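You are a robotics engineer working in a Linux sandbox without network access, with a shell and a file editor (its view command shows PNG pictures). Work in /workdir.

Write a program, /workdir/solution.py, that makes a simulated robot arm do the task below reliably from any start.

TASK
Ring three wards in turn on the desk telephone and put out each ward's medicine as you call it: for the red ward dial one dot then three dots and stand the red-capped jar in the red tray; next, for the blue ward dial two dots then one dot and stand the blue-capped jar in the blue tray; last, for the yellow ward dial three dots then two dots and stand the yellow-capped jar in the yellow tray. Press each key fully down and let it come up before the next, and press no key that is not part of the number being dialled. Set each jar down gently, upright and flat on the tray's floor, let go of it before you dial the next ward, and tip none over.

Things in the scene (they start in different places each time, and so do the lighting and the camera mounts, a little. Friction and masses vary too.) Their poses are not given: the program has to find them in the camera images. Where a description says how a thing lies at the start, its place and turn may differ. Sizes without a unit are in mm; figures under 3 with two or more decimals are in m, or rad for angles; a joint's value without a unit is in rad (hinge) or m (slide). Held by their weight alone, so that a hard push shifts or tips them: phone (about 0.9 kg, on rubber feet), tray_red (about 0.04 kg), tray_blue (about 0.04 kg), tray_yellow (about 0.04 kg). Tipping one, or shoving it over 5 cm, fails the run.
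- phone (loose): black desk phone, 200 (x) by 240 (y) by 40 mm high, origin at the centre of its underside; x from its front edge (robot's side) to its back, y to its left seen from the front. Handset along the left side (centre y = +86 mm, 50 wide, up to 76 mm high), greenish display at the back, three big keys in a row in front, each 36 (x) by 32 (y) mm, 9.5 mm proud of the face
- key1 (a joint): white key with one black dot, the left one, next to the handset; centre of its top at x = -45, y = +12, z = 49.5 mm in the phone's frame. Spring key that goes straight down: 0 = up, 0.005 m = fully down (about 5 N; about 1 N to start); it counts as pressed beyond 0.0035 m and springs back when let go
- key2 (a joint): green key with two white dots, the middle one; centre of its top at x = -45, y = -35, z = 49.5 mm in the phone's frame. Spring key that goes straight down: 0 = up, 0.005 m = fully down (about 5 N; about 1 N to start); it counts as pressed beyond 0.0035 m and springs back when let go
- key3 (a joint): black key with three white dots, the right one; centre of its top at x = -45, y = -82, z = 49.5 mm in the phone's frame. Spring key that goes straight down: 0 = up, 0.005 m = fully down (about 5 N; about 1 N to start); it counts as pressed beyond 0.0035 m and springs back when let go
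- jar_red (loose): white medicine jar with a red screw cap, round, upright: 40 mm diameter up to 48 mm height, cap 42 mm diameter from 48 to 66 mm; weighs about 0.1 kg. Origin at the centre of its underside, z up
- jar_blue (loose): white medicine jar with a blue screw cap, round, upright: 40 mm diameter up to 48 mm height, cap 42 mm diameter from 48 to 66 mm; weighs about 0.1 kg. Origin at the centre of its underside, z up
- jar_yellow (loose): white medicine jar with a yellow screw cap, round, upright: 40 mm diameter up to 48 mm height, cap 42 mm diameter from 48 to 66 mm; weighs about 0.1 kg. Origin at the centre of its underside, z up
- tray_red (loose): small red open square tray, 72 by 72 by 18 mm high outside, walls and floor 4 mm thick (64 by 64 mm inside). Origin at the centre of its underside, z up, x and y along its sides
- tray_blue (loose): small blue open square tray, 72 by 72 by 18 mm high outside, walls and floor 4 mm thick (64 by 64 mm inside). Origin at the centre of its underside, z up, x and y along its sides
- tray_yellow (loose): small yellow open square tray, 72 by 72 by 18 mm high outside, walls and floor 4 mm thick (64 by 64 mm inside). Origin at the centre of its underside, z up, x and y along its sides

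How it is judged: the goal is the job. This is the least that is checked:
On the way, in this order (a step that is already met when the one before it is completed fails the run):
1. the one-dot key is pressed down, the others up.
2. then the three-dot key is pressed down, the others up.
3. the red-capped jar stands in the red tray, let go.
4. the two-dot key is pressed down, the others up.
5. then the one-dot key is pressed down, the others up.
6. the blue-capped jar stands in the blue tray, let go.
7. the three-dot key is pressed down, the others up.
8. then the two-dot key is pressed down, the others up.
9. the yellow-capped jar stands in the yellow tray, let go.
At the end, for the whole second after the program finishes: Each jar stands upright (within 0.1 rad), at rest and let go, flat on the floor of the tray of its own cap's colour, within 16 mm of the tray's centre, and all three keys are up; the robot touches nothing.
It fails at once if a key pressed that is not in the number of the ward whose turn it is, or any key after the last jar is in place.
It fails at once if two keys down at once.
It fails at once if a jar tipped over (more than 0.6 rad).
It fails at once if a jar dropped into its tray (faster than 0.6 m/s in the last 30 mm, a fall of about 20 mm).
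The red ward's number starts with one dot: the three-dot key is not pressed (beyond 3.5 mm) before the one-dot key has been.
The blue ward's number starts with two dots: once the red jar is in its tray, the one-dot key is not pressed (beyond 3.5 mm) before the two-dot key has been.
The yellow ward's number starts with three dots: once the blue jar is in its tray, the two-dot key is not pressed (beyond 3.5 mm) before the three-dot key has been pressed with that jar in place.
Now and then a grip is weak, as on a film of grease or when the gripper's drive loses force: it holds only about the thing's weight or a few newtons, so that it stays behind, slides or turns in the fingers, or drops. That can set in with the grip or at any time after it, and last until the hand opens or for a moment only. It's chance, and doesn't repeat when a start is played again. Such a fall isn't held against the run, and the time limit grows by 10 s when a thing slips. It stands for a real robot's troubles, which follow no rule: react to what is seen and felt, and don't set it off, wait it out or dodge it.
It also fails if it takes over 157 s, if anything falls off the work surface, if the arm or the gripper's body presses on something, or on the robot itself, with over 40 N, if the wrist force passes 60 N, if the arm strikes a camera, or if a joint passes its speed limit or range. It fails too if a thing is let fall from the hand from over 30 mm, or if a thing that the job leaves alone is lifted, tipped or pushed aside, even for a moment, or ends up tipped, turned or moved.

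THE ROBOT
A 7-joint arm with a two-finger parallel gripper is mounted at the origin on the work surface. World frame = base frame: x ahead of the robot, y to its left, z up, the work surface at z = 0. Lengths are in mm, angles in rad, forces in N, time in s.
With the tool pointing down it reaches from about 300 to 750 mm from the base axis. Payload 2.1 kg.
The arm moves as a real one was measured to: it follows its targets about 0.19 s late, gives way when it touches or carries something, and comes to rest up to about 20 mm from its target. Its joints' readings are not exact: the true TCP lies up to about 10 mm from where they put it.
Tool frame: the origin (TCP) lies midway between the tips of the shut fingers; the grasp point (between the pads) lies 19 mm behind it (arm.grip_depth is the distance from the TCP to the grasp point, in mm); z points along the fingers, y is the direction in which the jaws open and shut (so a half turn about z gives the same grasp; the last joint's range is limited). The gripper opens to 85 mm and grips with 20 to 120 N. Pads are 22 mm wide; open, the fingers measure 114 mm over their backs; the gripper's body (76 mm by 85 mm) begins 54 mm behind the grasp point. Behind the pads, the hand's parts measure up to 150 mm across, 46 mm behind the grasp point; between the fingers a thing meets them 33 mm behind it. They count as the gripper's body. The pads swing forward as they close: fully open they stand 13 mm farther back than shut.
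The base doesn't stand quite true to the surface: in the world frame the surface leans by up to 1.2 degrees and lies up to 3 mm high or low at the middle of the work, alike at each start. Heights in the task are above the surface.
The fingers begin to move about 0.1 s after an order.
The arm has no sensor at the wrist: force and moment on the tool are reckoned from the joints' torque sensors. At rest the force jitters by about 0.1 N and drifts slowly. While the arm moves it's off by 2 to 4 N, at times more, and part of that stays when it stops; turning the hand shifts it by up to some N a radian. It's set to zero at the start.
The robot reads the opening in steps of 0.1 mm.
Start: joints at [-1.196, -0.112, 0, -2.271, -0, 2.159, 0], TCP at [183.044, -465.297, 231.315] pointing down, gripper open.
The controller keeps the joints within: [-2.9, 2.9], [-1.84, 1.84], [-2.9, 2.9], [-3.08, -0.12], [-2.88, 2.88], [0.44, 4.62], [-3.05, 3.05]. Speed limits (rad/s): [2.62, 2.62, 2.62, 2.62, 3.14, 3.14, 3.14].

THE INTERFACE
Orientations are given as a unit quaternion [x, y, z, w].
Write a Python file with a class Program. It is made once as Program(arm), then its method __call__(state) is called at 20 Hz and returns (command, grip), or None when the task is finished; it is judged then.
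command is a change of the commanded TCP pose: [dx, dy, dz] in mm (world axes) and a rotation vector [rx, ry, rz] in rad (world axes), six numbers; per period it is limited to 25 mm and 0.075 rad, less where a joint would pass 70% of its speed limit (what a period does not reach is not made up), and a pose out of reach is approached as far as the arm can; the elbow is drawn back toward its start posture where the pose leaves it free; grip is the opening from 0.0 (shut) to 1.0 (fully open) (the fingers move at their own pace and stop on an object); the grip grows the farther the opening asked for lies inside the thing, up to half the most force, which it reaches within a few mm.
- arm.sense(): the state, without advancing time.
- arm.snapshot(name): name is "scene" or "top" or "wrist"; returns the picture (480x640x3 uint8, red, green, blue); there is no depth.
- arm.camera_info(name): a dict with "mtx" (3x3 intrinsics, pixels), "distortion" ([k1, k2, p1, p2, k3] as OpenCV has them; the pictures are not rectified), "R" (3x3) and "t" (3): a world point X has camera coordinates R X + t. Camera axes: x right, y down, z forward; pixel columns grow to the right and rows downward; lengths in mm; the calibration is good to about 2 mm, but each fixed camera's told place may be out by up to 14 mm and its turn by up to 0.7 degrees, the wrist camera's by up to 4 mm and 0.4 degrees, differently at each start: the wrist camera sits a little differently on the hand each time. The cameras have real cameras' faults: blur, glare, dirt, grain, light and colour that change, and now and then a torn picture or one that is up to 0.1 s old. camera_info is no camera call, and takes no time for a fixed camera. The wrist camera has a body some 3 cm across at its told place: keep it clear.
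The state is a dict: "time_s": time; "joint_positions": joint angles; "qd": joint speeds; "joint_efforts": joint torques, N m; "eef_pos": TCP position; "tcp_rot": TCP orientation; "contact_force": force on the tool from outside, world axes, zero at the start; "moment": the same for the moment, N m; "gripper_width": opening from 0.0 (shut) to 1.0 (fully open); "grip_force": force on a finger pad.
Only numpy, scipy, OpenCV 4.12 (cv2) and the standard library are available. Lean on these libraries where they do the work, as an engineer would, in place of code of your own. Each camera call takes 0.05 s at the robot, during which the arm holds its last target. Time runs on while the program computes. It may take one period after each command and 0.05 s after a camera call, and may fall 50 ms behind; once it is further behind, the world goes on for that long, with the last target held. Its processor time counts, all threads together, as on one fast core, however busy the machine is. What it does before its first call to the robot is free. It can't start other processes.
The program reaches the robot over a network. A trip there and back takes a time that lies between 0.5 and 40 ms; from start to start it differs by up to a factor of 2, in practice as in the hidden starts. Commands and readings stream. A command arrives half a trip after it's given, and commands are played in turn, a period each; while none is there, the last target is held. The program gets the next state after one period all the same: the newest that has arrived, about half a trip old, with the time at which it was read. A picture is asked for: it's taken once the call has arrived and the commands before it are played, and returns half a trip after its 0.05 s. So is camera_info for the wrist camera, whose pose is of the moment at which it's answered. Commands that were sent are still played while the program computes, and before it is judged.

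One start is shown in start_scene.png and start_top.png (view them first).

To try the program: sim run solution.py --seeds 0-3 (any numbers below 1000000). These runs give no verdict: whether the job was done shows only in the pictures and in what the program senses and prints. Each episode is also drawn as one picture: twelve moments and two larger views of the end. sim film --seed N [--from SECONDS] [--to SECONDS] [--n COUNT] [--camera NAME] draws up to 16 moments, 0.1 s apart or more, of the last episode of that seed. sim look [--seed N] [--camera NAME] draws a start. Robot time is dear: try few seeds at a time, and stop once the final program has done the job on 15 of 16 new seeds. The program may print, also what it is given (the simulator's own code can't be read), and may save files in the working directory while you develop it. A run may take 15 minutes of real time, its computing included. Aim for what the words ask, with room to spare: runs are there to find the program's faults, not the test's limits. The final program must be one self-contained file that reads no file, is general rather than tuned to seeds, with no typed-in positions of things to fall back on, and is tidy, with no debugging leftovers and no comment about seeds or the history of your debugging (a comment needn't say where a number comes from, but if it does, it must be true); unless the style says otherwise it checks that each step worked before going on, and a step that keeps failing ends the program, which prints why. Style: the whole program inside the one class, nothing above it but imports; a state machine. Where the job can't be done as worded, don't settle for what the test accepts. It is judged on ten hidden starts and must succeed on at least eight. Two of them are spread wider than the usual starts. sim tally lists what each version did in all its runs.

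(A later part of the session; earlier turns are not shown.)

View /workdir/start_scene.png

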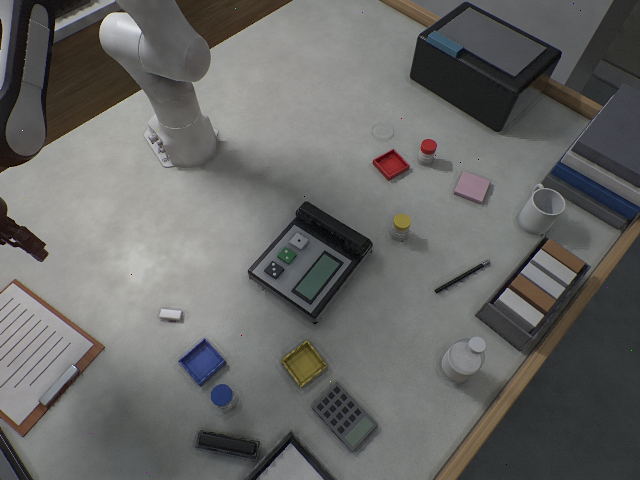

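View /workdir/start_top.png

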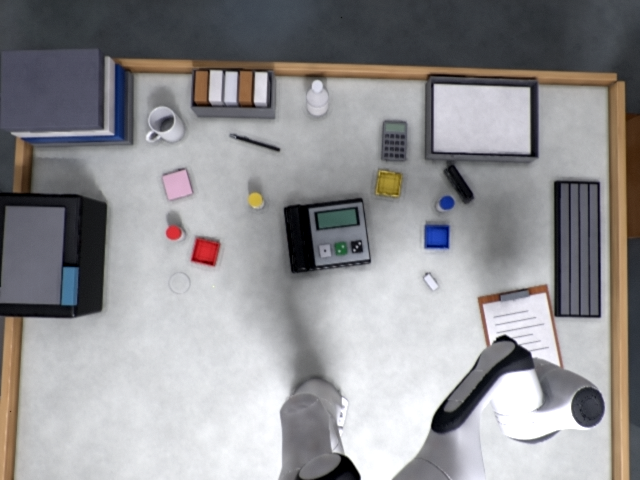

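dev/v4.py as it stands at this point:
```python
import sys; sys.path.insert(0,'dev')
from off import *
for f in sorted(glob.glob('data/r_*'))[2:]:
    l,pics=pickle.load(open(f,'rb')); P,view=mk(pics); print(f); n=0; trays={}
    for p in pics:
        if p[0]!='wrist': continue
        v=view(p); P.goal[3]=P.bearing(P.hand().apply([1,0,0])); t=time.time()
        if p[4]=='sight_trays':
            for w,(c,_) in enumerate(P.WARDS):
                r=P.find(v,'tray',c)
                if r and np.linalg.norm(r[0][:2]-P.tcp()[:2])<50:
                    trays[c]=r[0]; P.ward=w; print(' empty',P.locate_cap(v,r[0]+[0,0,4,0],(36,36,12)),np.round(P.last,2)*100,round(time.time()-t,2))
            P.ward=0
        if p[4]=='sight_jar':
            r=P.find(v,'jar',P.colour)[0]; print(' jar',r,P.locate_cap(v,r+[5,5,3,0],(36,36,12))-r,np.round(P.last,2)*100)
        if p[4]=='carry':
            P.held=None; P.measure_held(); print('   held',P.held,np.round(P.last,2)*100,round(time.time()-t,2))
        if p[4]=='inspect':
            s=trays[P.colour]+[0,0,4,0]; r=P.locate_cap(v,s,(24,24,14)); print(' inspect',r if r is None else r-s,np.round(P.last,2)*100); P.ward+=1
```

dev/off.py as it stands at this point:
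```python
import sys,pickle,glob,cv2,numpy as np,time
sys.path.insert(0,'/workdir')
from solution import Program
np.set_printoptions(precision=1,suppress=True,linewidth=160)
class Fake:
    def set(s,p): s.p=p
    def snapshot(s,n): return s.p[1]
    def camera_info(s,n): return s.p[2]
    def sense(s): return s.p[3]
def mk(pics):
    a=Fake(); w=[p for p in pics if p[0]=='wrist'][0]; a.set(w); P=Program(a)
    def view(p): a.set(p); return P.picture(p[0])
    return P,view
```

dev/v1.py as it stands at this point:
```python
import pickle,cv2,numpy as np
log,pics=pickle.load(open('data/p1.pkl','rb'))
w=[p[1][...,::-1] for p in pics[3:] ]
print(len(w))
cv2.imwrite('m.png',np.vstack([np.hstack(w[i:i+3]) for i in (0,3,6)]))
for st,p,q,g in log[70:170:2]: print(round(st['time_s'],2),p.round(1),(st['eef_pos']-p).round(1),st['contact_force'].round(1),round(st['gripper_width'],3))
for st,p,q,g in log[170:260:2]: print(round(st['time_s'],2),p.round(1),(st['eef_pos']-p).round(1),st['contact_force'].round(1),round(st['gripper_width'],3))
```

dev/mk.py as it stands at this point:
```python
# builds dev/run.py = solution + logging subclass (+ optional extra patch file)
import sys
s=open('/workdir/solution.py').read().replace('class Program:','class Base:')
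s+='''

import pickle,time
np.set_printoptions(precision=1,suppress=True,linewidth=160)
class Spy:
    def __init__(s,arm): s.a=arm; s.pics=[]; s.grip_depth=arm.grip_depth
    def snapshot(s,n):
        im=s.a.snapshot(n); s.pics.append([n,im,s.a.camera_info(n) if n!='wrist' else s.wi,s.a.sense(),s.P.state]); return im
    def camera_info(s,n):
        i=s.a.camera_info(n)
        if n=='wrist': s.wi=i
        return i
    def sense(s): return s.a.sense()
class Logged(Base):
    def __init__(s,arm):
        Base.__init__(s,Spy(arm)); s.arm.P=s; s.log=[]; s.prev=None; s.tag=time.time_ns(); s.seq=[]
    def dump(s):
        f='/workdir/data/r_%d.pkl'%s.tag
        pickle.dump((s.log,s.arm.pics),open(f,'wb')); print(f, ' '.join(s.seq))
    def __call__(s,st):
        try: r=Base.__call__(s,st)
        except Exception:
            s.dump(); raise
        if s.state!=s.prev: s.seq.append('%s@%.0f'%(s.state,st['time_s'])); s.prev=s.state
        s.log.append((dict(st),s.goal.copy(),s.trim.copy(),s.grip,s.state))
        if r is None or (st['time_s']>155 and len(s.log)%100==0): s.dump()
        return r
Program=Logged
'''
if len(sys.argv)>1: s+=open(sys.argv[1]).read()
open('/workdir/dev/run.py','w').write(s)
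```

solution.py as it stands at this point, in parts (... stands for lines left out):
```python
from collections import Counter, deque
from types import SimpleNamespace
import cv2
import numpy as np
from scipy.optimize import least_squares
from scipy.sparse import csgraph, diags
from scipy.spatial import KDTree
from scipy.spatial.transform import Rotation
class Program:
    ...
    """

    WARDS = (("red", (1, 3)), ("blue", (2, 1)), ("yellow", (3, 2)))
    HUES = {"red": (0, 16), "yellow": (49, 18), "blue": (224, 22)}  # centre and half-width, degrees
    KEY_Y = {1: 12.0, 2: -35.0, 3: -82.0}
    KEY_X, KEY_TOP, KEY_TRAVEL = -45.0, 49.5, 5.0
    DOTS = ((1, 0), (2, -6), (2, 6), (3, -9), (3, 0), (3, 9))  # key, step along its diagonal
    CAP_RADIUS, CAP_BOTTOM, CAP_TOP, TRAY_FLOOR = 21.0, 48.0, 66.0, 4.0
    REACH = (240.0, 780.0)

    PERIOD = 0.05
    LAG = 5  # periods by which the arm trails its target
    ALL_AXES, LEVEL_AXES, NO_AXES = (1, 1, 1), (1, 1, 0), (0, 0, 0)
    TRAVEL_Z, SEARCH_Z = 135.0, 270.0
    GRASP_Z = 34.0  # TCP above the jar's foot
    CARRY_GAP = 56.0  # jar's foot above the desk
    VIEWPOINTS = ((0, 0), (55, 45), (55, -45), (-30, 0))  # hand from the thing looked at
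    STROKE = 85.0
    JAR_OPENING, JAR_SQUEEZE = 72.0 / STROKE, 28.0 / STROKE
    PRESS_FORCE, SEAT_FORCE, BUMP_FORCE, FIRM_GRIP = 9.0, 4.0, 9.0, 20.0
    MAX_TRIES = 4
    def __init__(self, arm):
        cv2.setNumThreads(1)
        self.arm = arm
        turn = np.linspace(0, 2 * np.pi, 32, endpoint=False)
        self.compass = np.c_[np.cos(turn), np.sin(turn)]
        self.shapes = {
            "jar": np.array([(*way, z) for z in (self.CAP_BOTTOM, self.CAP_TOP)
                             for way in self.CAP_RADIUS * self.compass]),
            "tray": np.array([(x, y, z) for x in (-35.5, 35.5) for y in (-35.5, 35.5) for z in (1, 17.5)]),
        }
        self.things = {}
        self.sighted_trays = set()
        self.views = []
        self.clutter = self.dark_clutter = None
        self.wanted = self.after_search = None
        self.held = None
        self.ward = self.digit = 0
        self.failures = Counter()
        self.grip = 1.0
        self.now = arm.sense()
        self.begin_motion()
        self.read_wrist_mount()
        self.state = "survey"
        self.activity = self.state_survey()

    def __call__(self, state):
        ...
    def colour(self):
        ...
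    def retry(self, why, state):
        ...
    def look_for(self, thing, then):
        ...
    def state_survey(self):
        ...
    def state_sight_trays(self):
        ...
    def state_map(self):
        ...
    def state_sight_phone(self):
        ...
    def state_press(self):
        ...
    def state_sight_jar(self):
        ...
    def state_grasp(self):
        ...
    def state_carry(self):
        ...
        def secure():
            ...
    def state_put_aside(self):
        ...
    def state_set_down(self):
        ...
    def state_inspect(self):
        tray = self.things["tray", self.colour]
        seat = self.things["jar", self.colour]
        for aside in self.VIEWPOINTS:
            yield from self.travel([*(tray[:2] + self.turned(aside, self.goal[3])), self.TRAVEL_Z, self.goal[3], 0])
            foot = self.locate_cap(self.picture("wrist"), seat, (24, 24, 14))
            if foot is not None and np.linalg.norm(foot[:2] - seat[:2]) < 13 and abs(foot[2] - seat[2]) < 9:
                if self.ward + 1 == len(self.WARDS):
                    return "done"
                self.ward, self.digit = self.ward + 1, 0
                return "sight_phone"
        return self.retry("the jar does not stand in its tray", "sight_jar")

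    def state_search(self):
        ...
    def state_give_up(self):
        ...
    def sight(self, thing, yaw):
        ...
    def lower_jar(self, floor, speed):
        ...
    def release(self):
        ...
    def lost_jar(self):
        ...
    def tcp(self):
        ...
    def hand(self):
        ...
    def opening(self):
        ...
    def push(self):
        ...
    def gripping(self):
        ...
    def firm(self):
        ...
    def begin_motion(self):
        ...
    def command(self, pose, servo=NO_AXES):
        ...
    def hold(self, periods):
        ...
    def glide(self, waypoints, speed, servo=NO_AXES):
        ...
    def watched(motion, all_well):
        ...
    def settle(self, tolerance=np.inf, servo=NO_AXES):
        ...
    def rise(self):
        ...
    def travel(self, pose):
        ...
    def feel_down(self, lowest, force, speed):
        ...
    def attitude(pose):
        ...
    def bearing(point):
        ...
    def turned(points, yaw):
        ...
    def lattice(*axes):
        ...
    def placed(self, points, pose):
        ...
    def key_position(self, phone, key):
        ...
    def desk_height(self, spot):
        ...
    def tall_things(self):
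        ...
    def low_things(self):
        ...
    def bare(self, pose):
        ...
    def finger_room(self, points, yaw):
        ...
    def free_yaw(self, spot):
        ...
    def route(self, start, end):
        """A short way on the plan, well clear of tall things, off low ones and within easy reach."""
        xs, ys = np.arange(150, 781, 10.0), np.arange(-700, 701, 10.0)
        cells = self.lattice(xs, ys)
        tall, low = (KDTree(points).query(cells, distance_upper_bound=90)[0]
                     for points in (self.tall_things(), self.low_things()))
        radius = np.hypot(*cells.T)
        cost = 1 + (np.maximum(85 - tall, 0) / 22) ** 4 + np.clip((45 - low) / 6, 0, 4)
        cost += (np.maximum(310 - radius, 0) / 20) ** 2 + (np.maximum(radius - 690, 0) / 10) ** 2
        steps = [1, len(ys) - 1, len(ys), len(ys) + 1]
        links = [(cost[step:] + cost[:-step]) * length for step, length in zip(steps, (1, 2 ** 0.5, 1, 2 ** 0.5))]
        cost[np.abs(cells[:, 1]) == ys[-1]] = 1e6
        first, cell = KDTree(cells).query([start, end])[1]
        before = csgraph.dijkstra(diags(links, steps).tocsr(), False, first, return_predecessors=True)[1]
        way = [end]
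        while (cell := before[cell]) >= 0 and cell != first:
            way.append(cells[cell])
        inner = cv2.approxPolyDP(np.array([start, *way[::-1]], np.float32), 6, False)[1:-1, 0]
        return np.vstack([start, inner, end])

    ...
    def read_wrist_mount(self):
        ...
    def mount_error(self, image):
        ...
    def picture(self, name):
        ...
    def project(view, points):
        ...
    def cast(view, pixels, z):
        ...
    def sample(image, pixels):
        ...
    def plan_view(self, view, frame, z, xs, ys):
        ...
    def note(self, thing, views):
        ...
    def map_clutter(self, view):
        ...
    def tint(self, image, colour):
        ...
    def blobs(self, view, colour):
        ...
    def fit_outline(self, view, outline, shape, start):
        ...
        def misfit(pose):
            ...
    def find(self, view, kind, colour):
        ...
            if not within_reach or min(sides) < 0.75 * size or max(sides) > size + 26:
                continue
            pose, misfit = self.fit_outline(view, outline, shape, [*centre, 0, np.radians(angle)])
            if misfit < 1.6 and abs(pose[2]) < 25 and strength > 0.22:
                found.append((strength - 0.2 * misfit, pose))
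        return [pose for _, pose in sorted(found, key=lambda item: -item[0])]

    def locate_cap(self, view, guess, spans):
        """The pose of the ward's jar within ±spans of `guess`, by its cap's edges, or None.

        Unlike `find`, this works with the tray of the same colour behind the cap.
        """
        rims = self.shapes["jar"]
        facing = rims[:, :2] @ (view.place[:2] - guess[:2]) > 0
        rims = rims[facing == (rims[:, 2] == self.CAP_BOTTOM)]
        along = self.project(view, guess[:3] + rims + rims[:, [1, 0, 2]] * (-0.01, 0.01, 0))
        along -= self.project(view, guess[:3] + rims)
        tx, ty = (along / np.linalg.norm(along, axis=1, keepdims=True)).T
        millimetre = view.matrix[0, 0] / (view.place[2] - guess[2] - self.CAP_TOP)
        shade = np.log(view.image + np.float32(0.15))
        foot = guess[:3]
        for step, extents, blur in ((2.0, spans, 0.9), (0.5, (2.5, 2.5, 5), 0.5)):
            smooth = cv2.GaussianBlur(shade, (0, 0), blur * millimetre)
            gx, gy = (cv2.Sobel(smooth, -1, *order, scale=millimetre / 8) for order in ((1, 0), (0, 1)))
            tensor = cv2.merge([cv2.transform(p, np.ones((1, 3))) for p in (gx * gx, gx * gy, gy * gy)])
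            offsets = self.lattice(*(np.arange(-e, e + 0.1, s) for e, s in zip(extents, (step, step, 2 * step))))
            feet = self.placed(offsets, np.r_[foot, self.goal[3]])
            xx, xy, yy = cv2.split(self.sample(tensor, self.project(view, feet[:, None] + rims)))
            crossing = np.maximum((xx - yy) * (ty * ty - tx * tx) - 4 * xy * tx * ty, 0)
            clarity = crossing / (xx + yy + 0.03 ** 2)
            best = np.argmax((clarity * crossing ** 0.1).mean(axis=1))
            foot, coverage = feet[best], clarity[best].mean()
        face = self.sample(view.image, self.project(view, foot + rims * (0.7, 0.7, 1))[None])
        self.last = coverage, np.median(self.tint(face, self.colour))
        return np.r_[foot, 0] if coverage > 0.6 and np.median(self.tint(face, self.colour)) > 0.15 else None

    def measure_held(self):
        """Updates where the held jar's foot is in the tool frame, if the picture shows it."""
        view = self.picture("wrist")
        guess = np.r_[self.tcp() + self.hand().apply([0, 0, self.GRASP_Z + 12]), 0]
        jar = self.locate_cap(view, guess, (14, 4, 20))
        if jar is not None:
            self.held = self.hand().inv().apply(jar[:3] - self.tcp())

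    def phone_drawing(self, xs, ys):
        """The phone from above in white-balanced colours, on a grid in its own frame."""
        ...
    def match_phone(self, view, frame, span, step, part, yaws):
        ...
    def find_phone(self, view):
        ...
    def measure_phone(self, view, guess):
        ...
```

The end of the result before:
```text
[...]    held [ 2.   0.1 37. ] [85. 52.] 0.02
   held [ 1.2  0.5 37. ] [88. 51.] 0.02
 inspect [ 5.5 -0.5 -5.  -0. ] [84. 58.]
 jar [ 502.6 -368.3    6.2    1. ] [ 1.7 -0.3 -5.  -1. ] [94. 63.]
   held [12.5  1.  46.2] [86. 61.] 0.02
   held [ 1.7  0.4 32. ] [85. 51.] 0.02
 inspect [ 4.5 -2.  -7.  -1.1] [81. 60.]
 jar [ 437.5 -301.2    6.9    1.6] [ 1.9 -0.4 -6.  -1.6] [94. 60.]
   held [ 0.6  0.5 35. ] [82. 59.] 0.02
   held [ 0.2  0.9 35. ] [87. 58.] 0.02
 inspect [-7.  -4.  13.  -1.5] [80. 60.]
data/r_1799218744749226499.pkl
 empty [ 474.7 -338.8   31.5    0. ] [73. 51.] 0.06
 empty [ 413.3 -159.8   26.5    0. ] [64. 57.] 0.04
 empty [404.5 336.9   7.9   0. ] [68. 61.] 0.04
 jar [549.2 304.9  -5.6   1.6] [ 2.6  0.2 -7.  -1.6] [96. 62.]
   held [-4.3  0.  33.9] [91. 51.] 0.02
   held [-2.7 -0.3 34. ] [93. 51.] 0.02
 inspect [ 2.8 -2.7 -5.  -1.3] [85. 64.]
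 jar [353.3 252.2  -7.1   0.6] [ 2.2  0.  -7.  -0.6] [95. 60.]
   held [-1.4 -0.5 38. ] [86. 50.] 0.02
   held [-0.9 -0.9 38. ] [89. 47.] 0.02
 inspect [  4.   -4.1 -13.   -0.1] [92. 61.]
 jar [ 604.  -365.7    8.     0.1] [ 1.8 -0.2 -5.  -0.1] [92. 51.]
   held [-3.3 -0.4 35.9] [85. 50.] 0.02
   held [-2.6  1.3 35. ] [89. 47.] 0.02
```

```bash
cd /workdir; python3 - <<'E'
s=open('solution.py').read()
i=s.index("    def locate_cap("); j=s.index("    def measure_held")
s=s[:i]+'''    def locate_cap(self, view, guess, spans):
        """The pose of the ward's jar within ±spans of `guess`, or None.

        Goes by the cap's edges and the white body below them, so unlike `find` it works with the
        tray of the same colour behind the cap.
        """
        facing = self.compass @ (view.place[:2] - guess[:2]) > 0
        rim = np.c_[self.CAP_RADIUS * self.compass, np.where(facing, self.CAP_BOTTOM, self.CAP_TOP)]
        squarely = self.compass @ (view.place[:2] - guess[:2]) > 0.5 * np.linalg.norm(view.place[:2] - guess[:2])
        inside, body = rim * (0.88, 0.88, 1), rim[squarely] * (1.1, 1.1, 1)
        along = self.project(view, guess[:3] + rim + rim[:, [1, 0, 2]] * (-0.01, 0.01, 0))
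        along -= self.project(view, guess[:3] + rim)
        tx, ty = (along / np.linalg.norm(along, axis=1, keepdims=True)).T
        millimetre = view.matrix[0, 0] / (view.place[2] - guess[2] - self.CAP_TOP)
        shade = np.log(view.image + np.float32(0.15))
        tinted = np.clip((self.tint(view.image, self.colour) - 0.1) / 0.15, 0, 1)
        foot = guess[:3]
        for step, extents, blur in ((2.0, spans, 0.9), (0.5, (2.5, 2.5, 5), 0.5)):
            smooth = cv2.GaussianBlur(shade, (0, 0), blur * millimetre)
            gx, gy = (cv2.Sobel(smooth, -1, *order, scale=millimetre / 8) for order in ((1, 0), (0, 1)))
            tensor = cv2.merge([cv2.transform(p, np.ones((1, 3))) for p in (gx * gx, gx * gy, gy * gy)])
            offsets = self.lattice(*(np.arange(-e, e + 0.1, s) for e, s in zip(extents, (step, step, 2 * step))))
            feet = self.placed(offsets, np.r_[foot, self.goal[3]])[:, None]
            xx, xy, yy = cv2.split(self.sample(tensor, self.project(view, feet + rim)))
            crossing = np.maximum((xx - yy) * (ty * ty - tx * tx) - 4 * xy * tx * ty, 0)
            clarity = (crossing / (xx + yy + 0.03 ** 2)) ** 2
            cap, spill = (self.sample(tinted, self.project(view, feet + ring)).mean(axis=1) for ring in (inside, body))
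            colouring = cap * (1 - 0.5 * spill)
            best = np.argmax((clarity * crossing ** 0.1).mean(axis=1) * colouring)
            foot, likeness = feet[best, 0], clarity[best].mean() * colouring[best]
        self.last = likeness, colouring[best]
        return np.r_[foot, 0] if likeness > 0.6 else None

'''+s[j:]
s=s.replace("CAP_RADIUS, CAP_BOTTOM, CAP_TOP, TRAY_FLOOR = 21.0,","CAP_RADIUS, CAP_BOTTOM, CAP_TOP, TRAY_FLOOR = 20.8,")
open('solution.py','w').write(s)
E
python3 dev/v4.py
```

```text
data/r_1799218744671191684.pkl
 empty None [25. 78.] 0.07
 empty None [33. 85.] 0.06
 empty None [32. 73.] 0.06
 jar [553.7 375.3  -6.2   0.2] [ 1.3  0.6 -4.  -0.2] [88. 98.]
   held [-2.2  0.  32. ] [67. 83.] 0.03
   held [-0.  -0.8 33. ] [78. 95.] 0.03
 inspect [ 1.8 -2.3 -6.  -0.7] [78. 94.]
 jar [628.1 261.3  -3.6   0.3] [ 2.4  0.3 -7.  -0.3] [ 92. 100.]
   held [ 0.2  0.  34. ] [74. 99.] 0.03
   held [ 1.5 -0.8 34. ] [75. 95.] 0.03
 inspect [ 2.  -2.7 -8.  -1.4] [79. 95.]
 jar [475.2 330.7  -5.    0.5] [ 2.   0.2 -6.  -0.5] [ 86. 100.]
   held None [48. 86.] 0.02
   held None [24. 45.] 0.02
data/r_1799218744723636551.pkl
 empty None [38. 69.] 0.06
 empty None [27. 50.] 0.06
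 empty None [28. 87.] 0.06
 jar [ 636.6 -217.1    7.7    1.3] [-0.  -2.1 -4.  -1.3] [ 92. 100.]
   held [-2.   0.9 36. ] [ 78. 100.] 0.03
   held [-1.   0.4 37. ] [74. 95.] 0.03
 inspect [ 4.9 -0.6 -9.  -0.1] [71. 93.]
 jar [439.5 349.1  -7.5   1.6] [ 2.  -0.6 -5.  -1.6] [ 92. 100.]
   held [-8.8  0.5 33.9] [ 82. 100.] 0.03
   held [-7.4 -0.8 34.9] [73. 91.] 0.03
 inspect [ 2.2 -1.9 -9.  -0. ] [69. 91.]
 jar [ 594.  -297.3    8.6    1.2] [ 1.9 -1.4 -5.  -1.2] [ 90. 100.]
   held [-5.4 -0.4 35.9] [ 85. 100.] 0.03
   held [-4.5  0.8 36. ] [76. 90.] 0.03
 inspect [  4.4  -0.9 -11.   -1.4] [73. 89.]
data/r_1799218744731552070.pkl
 empty None [35. 71.] 0.08
 empty None [42. 78.] 0.07
 empty None [40. 80.] 0.05
 jar [521.5 158.   -0.5   0. ] [ 0.6  1.9 -5.  -0. ] [80. 95.]
   held [ 2.   0.1 37. ] [ 79. 100.] 0.02
   held [ 1.2  0.5 37. ] [80. 98.] 0.02
 inspect [ 5.5  0.  -7.  -0. ] [70. 91.]
 jar [ 502.  -368.2    8.     1. ] [ 2.2 -0.4 -6.  -1. ] [87. 98.]
   held [ 0.2 -0.5 32. ] [72. 97.] 0.02
   held [ 1.7  0.4 32. ] [73. 93.] 0.02
 inspect [ 4.  -2.5 -5.  -1.1] [63. 88.]
 jar [ 436.8 -301.2    8.7    2. ] [ 1.9 -0.4 -6.  -2. ] [ 89. 100.]
   held [-0.4  0.  34. ] [ 77. 100.] 0.02
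   held [ 0.2 -0.1 35. ] [79. 98.] 0.02
 inspect [ 1.5 -4.  -5.  -1.5] [68. 85.]
data/r_1799218744749226499.pkl
 empty None [33. 71.] 0.08
 empty None [31. 73.] 0.06
 empty None [33. 71.] 0.06
 jar [548.7 304.9  -4.1   1.5] [ 2.6  0.2 -7.  -1.5] [ 91. 100.]
   held [-4.8  0.  32.9] [ 87. 100.] 0.03
   held [-2.2 -0.8 34. ] [79. 95.] 0.03
 inspect [ 3.2 -2.2 -5.  -1.3] [67. 88.]
 jar [352.7 252.2  -5.1   0.4] [ 2.7  0.1 -8.  -0.4] [ 90. 100.]
   held [-1.9  0.  37. ] [ 80. 100.] 0.03
   held [-0.9 -0.9 38. ] [83. 99.] 0.03
 inspect [  3.   -3.7 -10.   -0.1] [79. 94.]
 jar [ 603.3 -365.6    9.9    0.1] [ 1.8 -0.2 -5.  -0.1] [ 85. 100.]
   held [-4.3 -0.4 34.9] [ 80. 100.] 0.02
   held [-2.6  1.3 35. ] [80. 95.] 0.02
```

```bash
cd /workdir; sed -i 's/CAP_TOP, TRAY_FLOOR = 20.8,/CAP_TOP, TRAY_FLOOR = 21.0,/; s/for x in (-35.5, 35.5) for y in (-35.5, 35.5)/for x in (-35.8, 35.8) for y in (-35.8, 35.8)/; /shade = np.log(view.image/d; s/smooth = cv2.GaussianBlur(shade, (0, 0), blur/smooth = cv2.GaussianBlur(view.image, (0, 0), blur/; s/0.03 \*\* 2/0.015 ** 2/; s/rim = np.c_\[self.CAP_RADIUS \* self.compass/rim = np.c_[0.985 * self.CAP_RADIUS * self.compass/; s/if likeness > 0.6 else/if likeness > 0.53 else/' solution.py; python3 dev/v4.py
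```

```text
data/r_1799218744671191684.pkl
 empty None [31. 77.] 0.07
 empty None [34. 88.] 0.06
 empty None [36. 73.] 0.06
 jar [554.3 375.3  -8.    0.1] [ 0.9  0.5 -2.  -0.1] [89. 99.]
   held [-2.7  0.  30.9] [67. 82.] 0.02
   held [-0.5 -0.8 32. ] [77. 95.] 0.02
 inspect [ 0.8 -1.9 -2.  -0.7] [79. 94.]
 jar [628.7 261.3  -5.6   0.3] [ 0.9  0.5 -2.  -0.3] [ 93. 100.]
   held [-0.3  0.  33. ] [74. 99.] 0.02
   held [-0.  -1.3 32. ] [76. 96.] 0.03
 inspect [ 1.4 -2.3 -5.  -1.4] [81. 95.]
 jar [475.8 330.7  -7.    0.5] [ 1.   0.  -3.  -0.5] [ 89. 100.]
   held None [49. 87.] 0.02
   held None [26. 45.] 0.02
data/r_1799218744723636551.pkl
 empty None [39. 84.] 0.06
 empty None [33. 68.] 0.06
 empty None [30. 80.] 0.05
 jar [ 636.5 -217.9    6.1    1.3] [ 0.2 -1.2 -2.  -1.3] [ 93. 100.]
   held [-2.5  0.9 35. ] [ 77. 100.] 0.02
   held [-1.5  0.4 36. ] [73. 94.] 0.02
 inspect [ 3.9 -0.1 -5.  -0.1] [72. 93.]
 jar [440.3 348.8  -9.3   1.2] [ 0.5 -0.3 -2.  -1.2] [ 93. 100.]
   held [-8.8  0.5 33.9] [ 84. 100.] 0.03
   held [-7.9 -1.3 33.9] [73. 91.] 0.03
 inspect [ 2.2 -1.9 -9.  -0. ] [71. 94.]
 jar [ 594.7 -297.8    6.9    1.2] [ 0.5 -0.6 -2.  -1.2] [ 91. 100.]
   held [-5.8 -0.4 34.9] [ 87. 100.] 0.02
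   held [-5.   0.8 36. ] [77. 89.] 0.02
 inspect [ 3.4 -0.7 -8.  -1.4] [77. 89.]
data/r_1799218744731552070.pkl
 empty None [36. 77.] 0.07
 empty None [41. 90.] 0.07
 empty None [39. 74.] 0.05
 jar [521.7 158.7  -2.3   0. ] [ 0.  1. -3. -0.] [81. 94.]
   held [ 1.6  0.1 36. ] [ 79. 100.] 0.02
   held [ 1.2  0.5 37. ] [80. 98.] 0.02
 inspect [ 3.9 -1.4 -1.  -1.6] [67. 87.]
 jar [ 502.6 -368.3    6.2    1. ] [ 1.2 -0.3 -4.  -1. ] [87. 97.]
   held [ 0.2 -0.5 32. ] [72. 97.] 0.02
   held [ 2.2 -0.1 32. ] [74. 92.] 0.02
 inspect [ 3.  -2.5 -2.  -1.1] [64. 87.]
 jar [ 437.5 -301.2    6.9    1.6] [ 0.4  0.1 -1.  -1.6] [ 90. 100.]
   held [-0.8  0.  33. ] [ 77. 100.] 0.02
   held [-1.3 -0.1 33. ] [ 79. 100.] 0.02
 inspect [ 0.5 -3.5 -1.  -1.5] [67. 83.]
data/r_1799218744749226499.pkl
 empty None [35. 81.] 0.07
 empty None [35. 72.] 0.06
 empty None [35. 88.] 0.05
 jar [549.2 304.9  -5.6   1.6] [ 1.6  0.  -4.  -1.6] [ 92. 100.]
   held [-4.8  0.  32.9] [ 87. 100.] 0.02
   held [-2.7 -0.8 33. ] [81. 95.] 0.02
 inspect [ 3.3 -2.7 -5.  -1.3] [69. 87.]
 jar [353.3 252.2  -7.1   0.6] [ 1.7 -0.  -5.  -0.6] [ 91. 100.]
   held [-1.9  0.  37. ] [ 80. 100.] 0.02
   held [-1.4 -0.9 37. ] [ 82. 100.] 0.02
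 inspect [ 2.5 -3.7 -8.  -0.1] [83. 95.]
 jar [ 604.  -365.7    8.     0.1] [ 0.3  0.2 -1.  -0.1] [ 88. 100.]
   held [-4.3 -0.4 34.9] [ 82. 100.] 0.02
   held [-3.1  1.3 34. ] [80. 95.] 0.02
```

```bash
cd /workdir; python3 - <<'E'
s=open('solution.py').read()
l="        cost[np.abs(cells[:, 1]) == ys[-1]] = 1e6\n"
s=s.replace(l,"").replace("        steps = [1, len(ys) - 1,",l[:-1]+"  # no stepping from one side of the grid to the other\n        steps = [1, len(ys) - 1,")
s=s.replace("and abs(foot[2] - seat[2]) < 9:","and foot[2] - seat[2] < 9:")
open('solution.py','w').write(s)
E
cat > dev/v5.py <<'E'
import sys; sys.path.insert(0,'dev')
from off import *
l,pics=pickle.load(open('data/p1.pkl','rb')); out=[]
for sd in range(10,70):
    P,view=mk(pics); im=cv2.imread(f'data/top_{sd}.png'); t=time.time()
    v=view(('top',im[...,::-1].copy(),pics[0][2],pics[0][3])); miss=[]
    for th in [('phone',None)]+[(k,c) for k in ('jar','tray') for c in P.HUES]:
        if not P.note(th,[v]): miss.append(th)
    if miss: print(sd,miss); continue
    P.map_clutter(v); im=cv2.resize(cv2.undistort(im,pics[0][2]['mtx'],pics[0][2]['distortion']),None,fx=2,fy=2)
    px=lambda p,z=15:(2*P.project(v,np.c_[np.atleast_2d(p)[:,:2],np.full(len(np.atleast_2d(p)),z)])).astype(np.int32)
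    for q in px(P.clutter): cv2.circle(im,q,1,(0,200,0),-1)
    for q in px(P.dark_clutter): cv2.circle(im,q,1,(255,0,255),-1)
    worst=[]
    for w,(c,_) in enumerate(P.WARDS):
        P.ward=w; j,tr=P.things['jar',c],P.things['tray',c]; r=P.route(j[:2],tr[:2]); col={'red':(0,0,255),'blue':(255,0,0),'yellow':(0,200,255)}[c]
        cv2.polylines(im,[px(r)],False,col,3)
        d=np.vstack([np.linspace(a,b,20) for a,b in zip(r,r[1:])]); from scipy.spatial import KDTree
        worst+=[KDTree(P.tall_things()).query(d)[0].min(),np.hypot(*d.T).min()]
        for s in (j,tr):
            y=P.free_yaw(s); P.goal[3]=y; cv2.polylines(im,[px(s[:2]+P.turned([(15,54),(15,-54),(-15,-54),(-15,54)],y))],True,col,2); worst.append(P.finger_room(P.tall_things()-s[:2],y))
        P.things['jar',c]=tr
    w=np.reshape(worst,(3,4)).min(0)
    if w[0]<42 or w[1]<285 or w[2:].min()<20: print(sd,w,round(time.time()-t,2))
    out.append(cv2.resize(im[200:760,200:1080],(500,318),interpolation=cv2.INTER_AREA))
cv2.imwrite('m.png',np.vstack([np.hstack(out[i:i+4]) for i in range(0,24,4)]))
cv2.imwrite('m2.png',np.vstack([np.hstack(out[i:i+4]) for i in range(24,48,4)]))
E
python3 dev/v5.py
```

View /workdir/m.png

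```text
15 [ 36.9 303.6  21.6  49. ] 0.4
16 [ 38.6 320.1  23.6  45.1] 0.4
24 [ 36.7 555.8  15.5  58.6] 0.4
25 [ 37.1 340.   21.5  82.6] 0.42
27 [ 38.4 410.   21.   75.6] 0.4
28 [ 36.8 350.   11.4  73.5] 0.41
30 [ 35.7 347.9  20.5  68.3] 0.4
33 [ 35.5 370.   19.6  46.8] 0.38
34 [ 37.1 350.   21.5  64.1] 0.41
37 [('tray', 'blue')]
38 [ 36.9 442.3  20.6  32.9] 0.41
39 [ 39.9 288.6  23.7  41.4] 0.38
46 [ 36.6 300.7  20.7  49. ] 0.4
48 [ 37.8 446.6  22.8  36. ] 0.4
49 [ 37.6 360.   22.3  59.2] 0.42
50 [ 35.9 408.   20.4 101.9] 0.4
51 [ 34.7 360.   18.2  80.3] 0.43
52 [ 38.2 370.5  22.3  51.6] 0.39
53 [('tray', 'blue')]
55 [ 34.3 310.2  18.2  59.2] 0.4
60 [ 37.6 320.   21.   57.9] 0.39
65 [ 38.8 321.8  17.   31.9] 0.41
67 [ 35.2 410.   19.7  40.7] 0.39
69 [ 38.3 310.   21.9  37.5] 0.42
```

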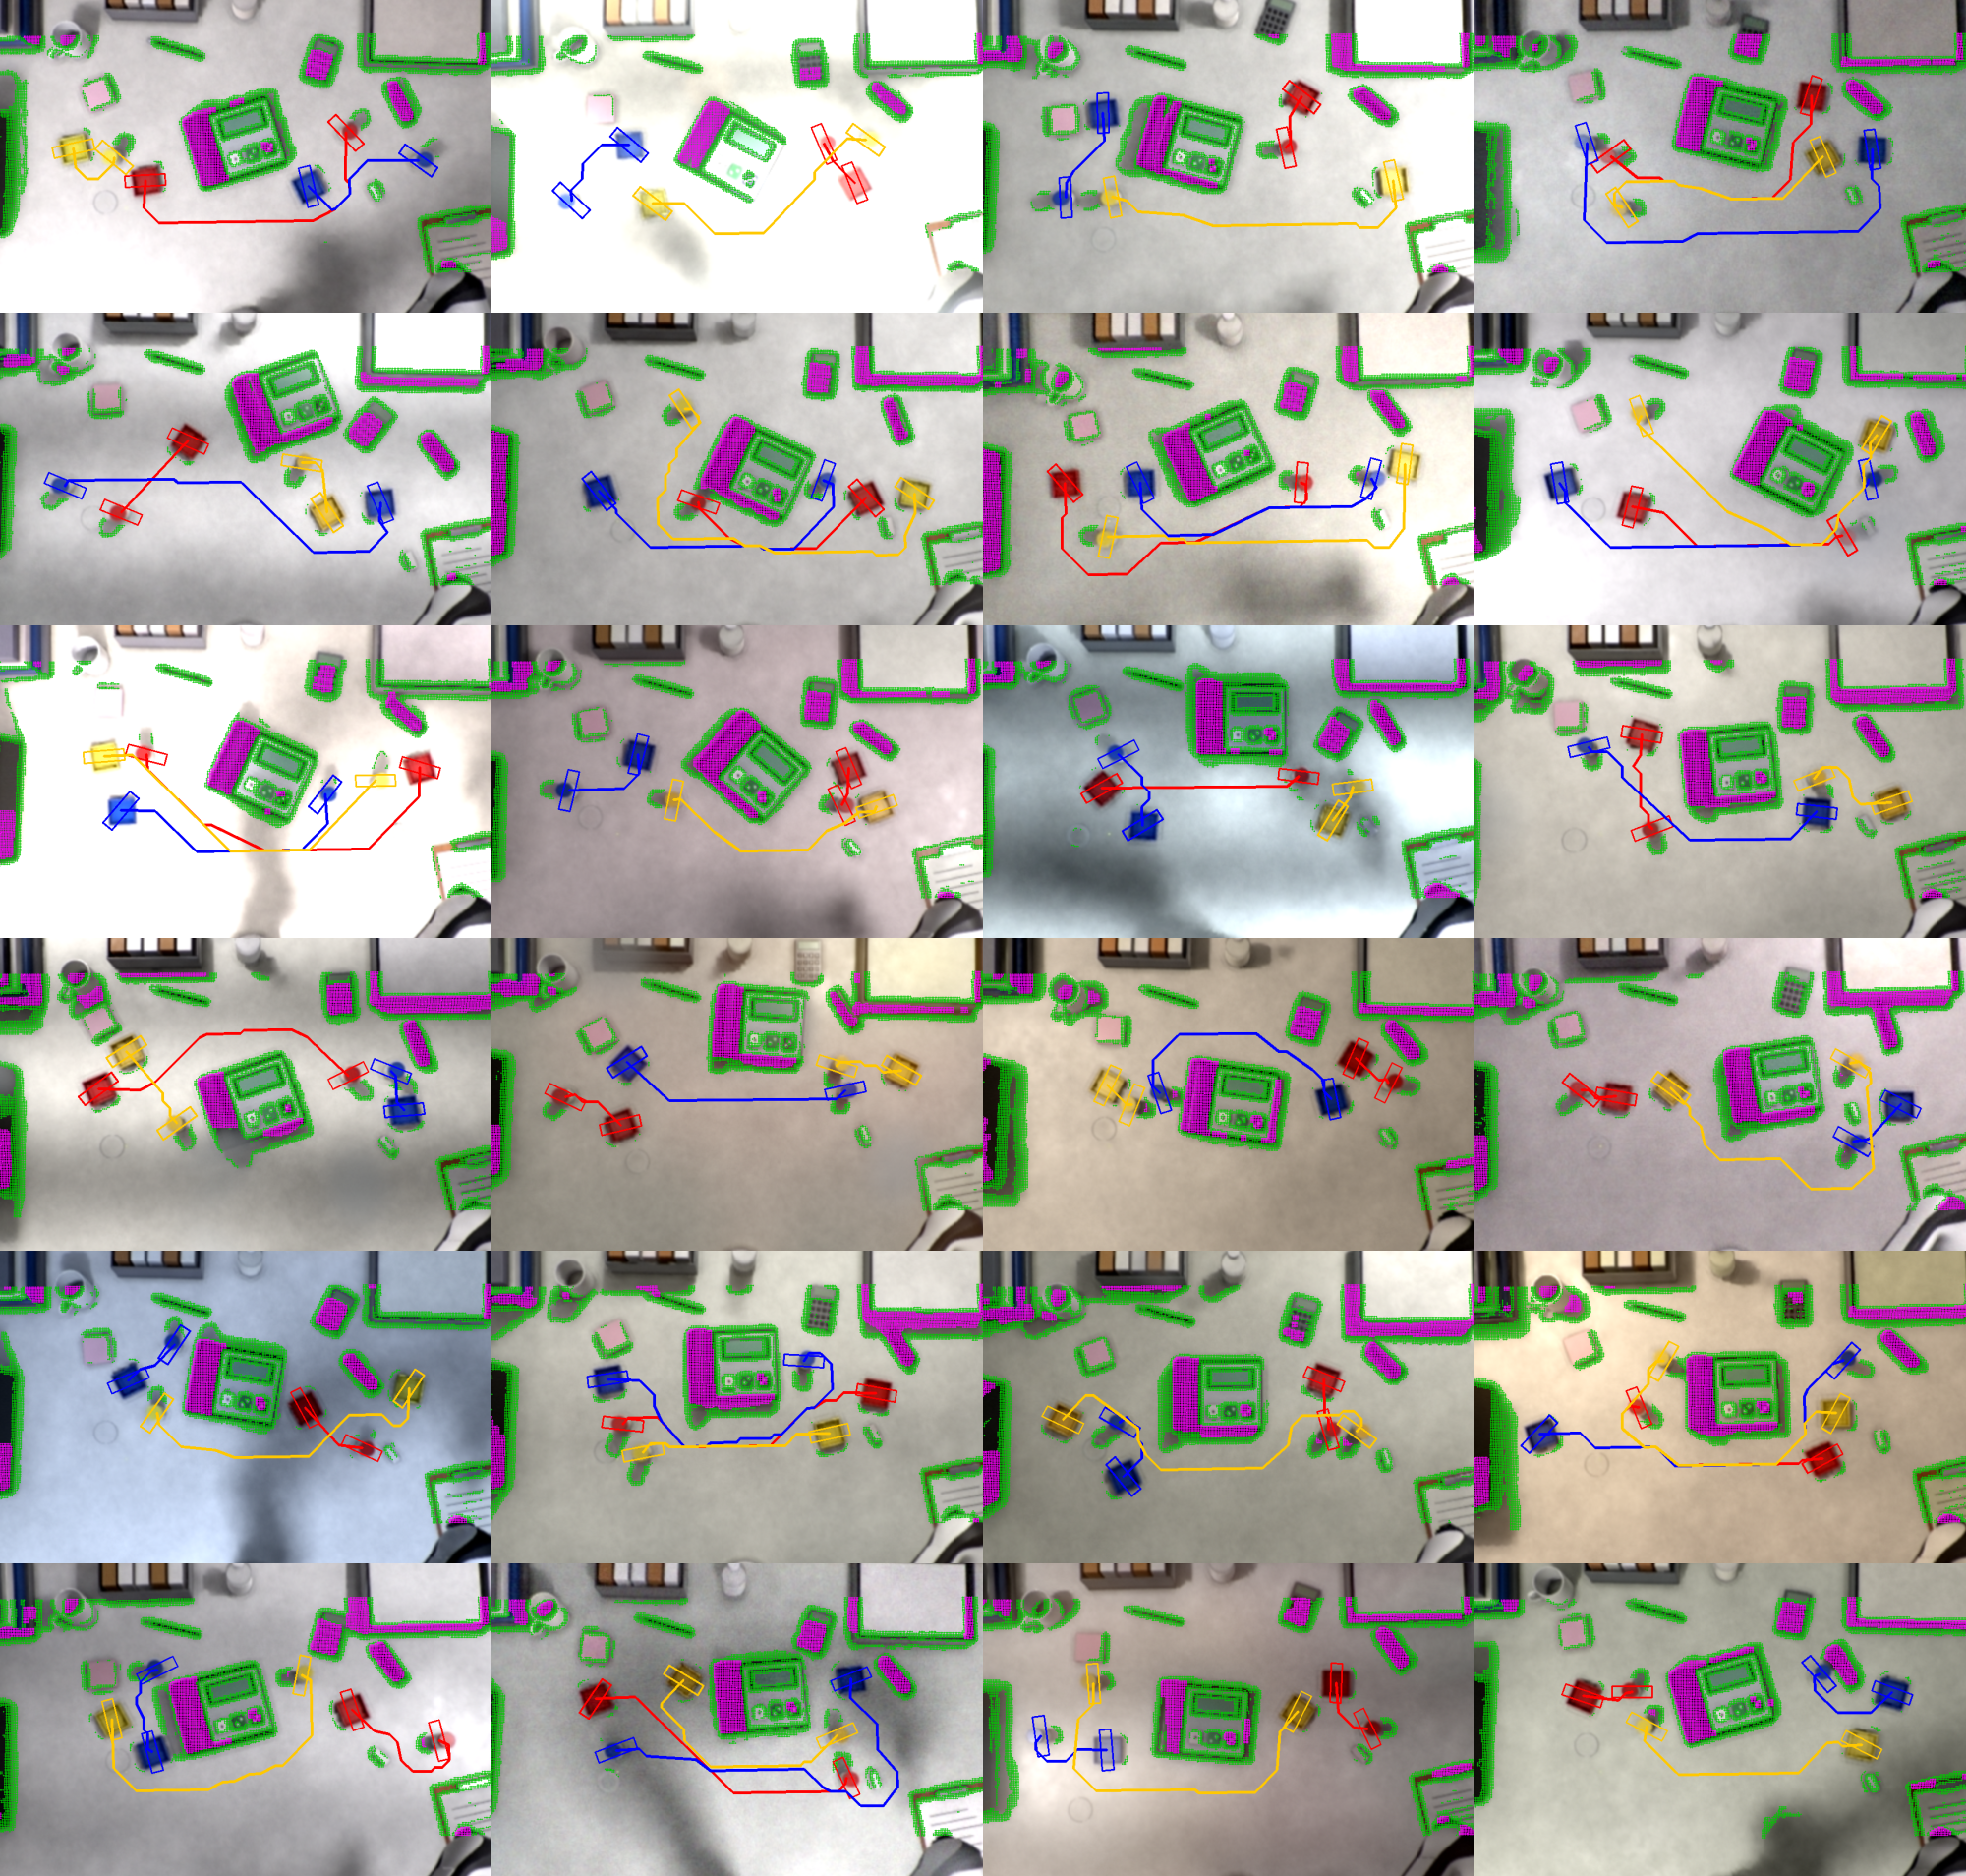

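```bash
cd /workdir; python3 - <<'E'
s=open('dev/mk.py').read()
s=s.replace("Program=Logged\n","""    def locate_cap(s,v,g,sp):
        r=Base.locate_cap(s,v,g,sp)
        if s.state=='inspect': s.seq.append('[%s %.2f]'%(None if r is None else (r-g)[:3],s.last[0]))
        elif r is None: s.seq.append('[nocap %.2f]'%s.last[0])
        return r
    def measure_held(s):
        Base.measure_held(s)
        if s.state=='set_down': s.seq.append('foot%s'%(s.tcp()+s.hand().apply(s.held)-s.things['tray',s.colour][:3]-[0,0,4]))
        else: s.seq.append('h%s'%s.held)
    def feel_down(s,lo,f,sp):
        r=yield from Base.feel_down(s,lo,f,sp)
        if s.state=='press': s.seq.append('k%s'%(s.tcp()-[*s.goal[:2],lo+15]))
        if not r: s.seq.append('NOFORCE')
        return r
Program=Logged
""").replace("s.seq.append('%s@%.0f'%(s.state,st['time_s']))","s.seq.append(('\\\\n  ' if s.state=='sight_phone' else '')+'%s@%.0f'%(s.state.replace('sight_','s_'),st['time_s']))")
open('dev/mk.py','w').write(s)
E
python3 dev/mk.py; sim run dev/run.py --seeds 4,5,15,24,28,37,39,53
```

```text
seed 4: ran (84.12 s, 1.08 s of it while the program computed)
  peaks (forces smoothed over 0.04 s; joint_speed as a share of its limit): {'wrist_N': 13.51, 'joint_speed': 0.48}
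  printed:
    69 s, yellow ward: the grip is failing
    /workdir/data/r_1799219192387284458.pkl survey@0 s_trays@0 map@6 
      s_phone@7 press@9 k[-0.9 -1.7 -2. ] k[-4.2  1.2 -0.6] s_jar@16 grasp@19 carry@21 h[-4.3  0.5 34.9] h[-5.3 -0.7 33.9] set_down@24 foot[ 3.2  0.  -1. ] inspect@28 [[ 5.6 -3.7 -2. ] 0.70] 
      s_phone@29 press@31 k[-4.5  0.5 -0.9] k[-1.6 -0.9 -1.7] s_jar@38 grasp@40 carry@43 h[-2.8  0.5 34. ] h[-2.4  0.1 34. ] set_down@46 foot[ 2.8 -0.9 -0.9] inspect@49 [[ 3.9  0.5 -6. ] 0.76] 
      s_phone@51 press@53 k[-4.6  1.3  0. ] k[-1.5 -0.2 -0.6] s_jar@60 grasp@62 carry@65 h[-2.4  0.1 35. ] h[-3.3  0.8 33.9] put_aside@69 s_jar@71 grasp@73 carry@76 h[-4.4 -0.3 34.9] h[-3.9  0.4 34.9] set_down@78 foot[ 2.1  1.2 -2.6] inspect@81 [[  5.7  -0.1 -12. ] 0.73] done@83
seed 5: ran (83.59 s, 0.92 s of it while the program computed)
  peaks (forces smoothed over 0.04 s; joint_speed as a share of its limit): {'wrist_N': 14.33, 'joint_speed': 0.54}
  printed:
    /workdir/data/r_1799219192380111558.pkl survey@0 s_trays@0 map@7 
      s_phone@7 press@10 k[-0.4 -1.6 -1.6] k[-3.6  1.  -0.1] s_jar@17 grasp@19 carry@22 h[-4.   0.3 33. ] h[-4.7  0.  32.9] set_down@27 foot[ 1.  -3.6  0.1] inspect@30 [[ 0.2 -5.8 -4. ] 0.71] 
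      s_phone@32 press@34 k[-4.  -0.  -0.1] k[-1.2  0.2 -0.7] s_jar@41 grasp@44 carry@47 h[-3.9  0.9 33. ] h[-4.3  0.6 33.9] set_down@52 foot[1.1 2.6 1.5] inspect@55 [[1.9 3.5 0. ] 0.70] 
      s_phone@57 press@59 k[-4.   0.3  0.4] k[-0.8 -1.4 -0.3] s_jar@66 grasp@70 carry@72 h[ 2.5 -0.4 34. ] h[ 2.  -0.8 33. ] set_down@77 foot[ 3.1 -1.2  2.9] inspect@80 [[ 2.1 -4.   3. ] 0.71] done@82
seed 15: ran (80.25 s, 1.02 s of it while the program computed)
  peaks (forces smoothed over 0.04 s; joint_speed as a share of its limit): {'wrist_N': 15.58, 'joint_speed': 0.46}
  printed:
    /workdir/data/r_1799219192349094370.pkl survey@0 s_trays@0 map@6 
      s_phone@7 press@9 k[ 0.3  0.3 -1.6] k[-3.5  0.3 -0.1] s_jar@16 grasp@18 carry@21 h[-3.9  0.4 35. ] h[-4.3 -0.3 34.9] set_down@25 foot[ 2.7 -2.   1.2] inspect@29 [[ 2.6 -5.5 -2. ] 0.61] 
      s_phone@30 press@32 k[-0.7 -0.  -0.9] k[ 0.3  0.4 -1.6] s_jar@39 grasp@41 carry@44 h[ 0.5  0.1 34. ] h[ 1.1  1.4 35. ] set_down@50 foot[ 1.9  3.6 -2.6] inspect@53 [[ 4.6  0.5 -7. ] 0.72] 
      s_phone@55 press@57 k[-1.4  0.2 -0.7] k[ 0.3 -1.3 -1.3] s_jar@64 grasp@66 carry@69 h[-5.9  0.7 29.9] h[-4.4 -2.  31.9] set_down@74 foot[-1.3 -0.9 -0.5] inspect@77 [[-2.2 -4.2 -5. ] 0.72] done@79
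seed 24: ran (77.53 s, 1.15 s of it while the program computed)
  peaks (forces smoothed over 0.04 s; joint_speed as a share of its limit): {'wrist_N': 16.09, 'joint_speed': 0.52}
  printed:
    /workdir/data/r_1799219192367771809.pkl survey@0 s_trays@0 map@7 
      s_phone@7 press@9 k[ 0.2  0.4 -1.9] k[-4.8  0.5 -0.1] s_jar@16 grasp@19 carry@22 h[ 2.1 -0.9 34. ] h[ 1.2  0.1 34. ] set_down@24 foot[ 1.4 -1.6 -0.8] inspect@27 [[ 1.4 -2.6 -5. ] 0.65] 
      s_phone@29 press@31 k[-0.9  0.1 -1.2] k[-0.3 -0.9 -2. ] s_jar@37 grasp@40 carry@43 h[ 3.1  0.  34. ] h[ 4.4 -0.2 34.9] set_down@48 foot[ 0.4  0.8 -2.6] inspect@51 [[ -3.3   0.5 -12. ] 0.71] 
      s_phone@53 press@55 k[-2.2 -0.8 -1.3] k[-3.2 -0.1 -2.2] s_jar@62 grasp@65 carry@68 h[ 0.1 -0.3 31. ] h[-0.8  0.1 29. ] set_down@70 foot[1.8 1.  1.9] inspect@73 [None 0.52] [[ 7.1 -0.4 -3. ] 0.58] done@76
seed 28: ran (96.95 s, 1.06 s of it while the program computed)
  peaks (forces smoothed over 0.04 s; joint_speed as a share of its limit): {'wrist_N': 14.76, 'joint_speed': 0.52}
  printed:
    82 s, yellow ward: the jar does not stand in its tray
    /workdir/data/r_1799219239852050719.pkl survey@0 s_trays@0 map@7 
      s_phone@8 press@10 k[-3.4 -0.6 -3.9] k[-5.1 -0.1 -2. ] s_jar@17 grasp@20 carry@23 [nocap 0.45] h[ 0.1  0.5 34.6] h[-0.9  0.8 33. ] set_down@25 foot[ 2.9 -0.8 -0.2] inspect@28 [[ 1.9 -2.2 -2. ] 0.66] 
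      s_phone@30 press@33 k[-3.4 -0.1 -2. ] k[-4.  -0.3 -2.9] s_jar@40 grasp@42 carry@45 h[-4.9  0.3 32.9] h[-3.7 -0.2 32.1] set_down@47 foot[-0.5 -0.6 -1.5] inspect@51 [[ 4.  -0.7 -8. ] 0.78] 
      s_phone@52 press@54 k[-0.3 -0.3 -2. ] k[-5.4 -1.2 -3. ] s_jar@61 grasp@64 carry@66 h[-0.3  0.9 33. ] [nocap 0.50] h[-0.3  0.9 33. ] set_down@73 foot[ 3.   1.1 -2. ] inspect@76 [None 0.48] [None 0.52] [None 0.40] [None 0.34] s_jar@82 grasp@83 carry@86 h[-4.2  0.9 29.9] [nocap 0.53] h[-4.2  0.9 29.9] set_down@87 foot[ 3.3  3.2 -1.6] inspect@91 [None 0.52] [None 0.45] [[ 4.4  2.4 -8. ] 0.56] done@95
seed 37: ran (81.84 s, 1.03 s of it while the program computed)
  peaks (forces smoothed over 0.04 s; joint_speed as a share of its limit): {'wrist_N': 14.44, 'joint_speed': 0.35}
  printed:
    /workdir/data/r_1799219242427569855.pkl survey@0 s_trays@0 map@6 
      s_phone@7 press@9 k[-4.3  0.7 -3. ] k[-1.8  0.9 -0.6] s_jar@17 grasp@19 carry@22 h[-2.8 -0.  33. ] h[-2.9 -0.3 33. ] set_down@27 foot[ 2.6 -3.  -1.4] inspect@30 [[ 0.7 -5.7 -6. ] 0.79] 
      s_phone@31 press@34 k[-2.9  0.4 -1. ] k[-4.7  0.8 -2.1] s_jar@41 grasp@44 carry@46 h[-1.9  0.8 31. ] h[-1.9  0.4 31. ] set_down@52 foot[ 2.   2.9 -1.4] inspect@56 [[ 4.6  2.5 -1. ] 0.62] 
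      s_phone@58 press@60 k[-0.5 -0.5  0.3] k[-4.5 -0.4 -1. ] s_jar@67 grasp@69 carry@72 h[-0.3  0.5 35. ] h[ 0.2  1.3 35. ] set_down@75 foot[1.3 1.9 0.2] inspect@79 [[ 1.2  1.4 -4. ] 0.72] done@80
seed 39: ran (77.14 s, 1.01 s of it while the program computed)
  peaks (forces smoothed over 0.04 s; joint_speed as a share of its limit): {'wrist_N': 14.23, 'joint_speed': 0.54}
  printed:
    /workdir/data/r_1799219243702885459.pkl survey@0 s_trays@0 map@7 
      s_phone@7 press@9 k[-2.3  0.3 -2.9] k[ 0.1 -0.2 -0.7] s_jar@16 grasp@19 carry@21 h[-5.4  0.3 32.9] h[-5.  -0.5 33. ] set_down@24 foot[ 1.6 -0.5  1.6] inspect@27 [[ 4.  -4.5 -3. ] 0.53] 
      s_phone@29 press@31 k[-0.5 -0.1 -1.6] k[-4.2  0.5 -2.6] s_jar@37 grasp@40 carry@43 h[ 0.1  0.4 35. ] h[ 0.9  0.8 35. ] set_down@46 foot[2.3 0.4 3.6] inspect@49 [[ 1.  -3.4 -3. ] 0.65] 
      s_phone@50 press@53 k[ 0.6  1.  -1. ] k[-3.8  1.7 -2. ] s_jar@60 grasp@62 carry@65 h[-0.8  0.9 34. ] h[-0.6  0.5 33. ] set_down@71 foot[3.3 0.6 0.6] inspect@74 [[ 6.2 -3.4 -4. ] 0.56] done@76
seed 53: ran (80.38 s, 1.19 s of it while the program computed)
  peaks (forces smoothed over 0.04 s; joint_speed as a share of its limit): {'wrist_N': 14.78, 'joint_speed': 0.41}
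  printed:
    /workdir/data/r_1799219247268187467.pkl survey@0 s_trays@0 map@6 
      s_phone@7 press@8 k[-2.5  0.1 -2.9] k[-0.5  0.4 -1.1] s_jar@16 grasp@18 carry@21 h[ 2.5 -0.4 35. ] h[ 3.  -0.4 35. ] set_down@28 foot[ 1.7 -1.6 -1.2] inspect@31 [[ 1.1 -3.4 -4. ] 0.80] 
      s_phone@33 press@35 k[ 0.  -0.1 -1.2] k[-3.8 -0.4 -2.1] s_jar@42 grasp@45 carry@47 h[ 2.1  0.1 37. ] h[ 1.5 -1.2 35. ] set_down@51 foot[-0.2 -1.3 -2. ] inspect@54 [[-5.2 -1.8 -7. ] 0.63] 
      s_phone@56 press@59 k[-0.1 -0.2 -0.4] k[-3.7  0.3 -1.3] s_jar@65 grasp@68 carry@71 h[ 1.5 -0.3 31. ] h[ 3.4  1.6 32.9] set_down@74 foot[ 1.7 -0.9 -2.6] inspect@77 [[ 4.8 -3.9 -1. ] 0.73] done@79
seed 4 drawn, picture: /workdir/pics/film_23_4.png
seed 5 drawn, picture: /workdir/pics/film_23_5.png
seed 15 drawn, picture: /workdir/pics/film_23_15.png
seed 24 drawn, picture: /workdir/pics/film_23_24.png
seed 28 drawn, picture: /workdir/pics/film_23_28.png
seed 37 drawn, picture: /workdir/pics/film_23_37.png
seed 39 drawn, picture: /workdir/pics/film_23_39.png
seed 53 drawn, picture: /workdir/pics/film_23_53.png
8 run
```

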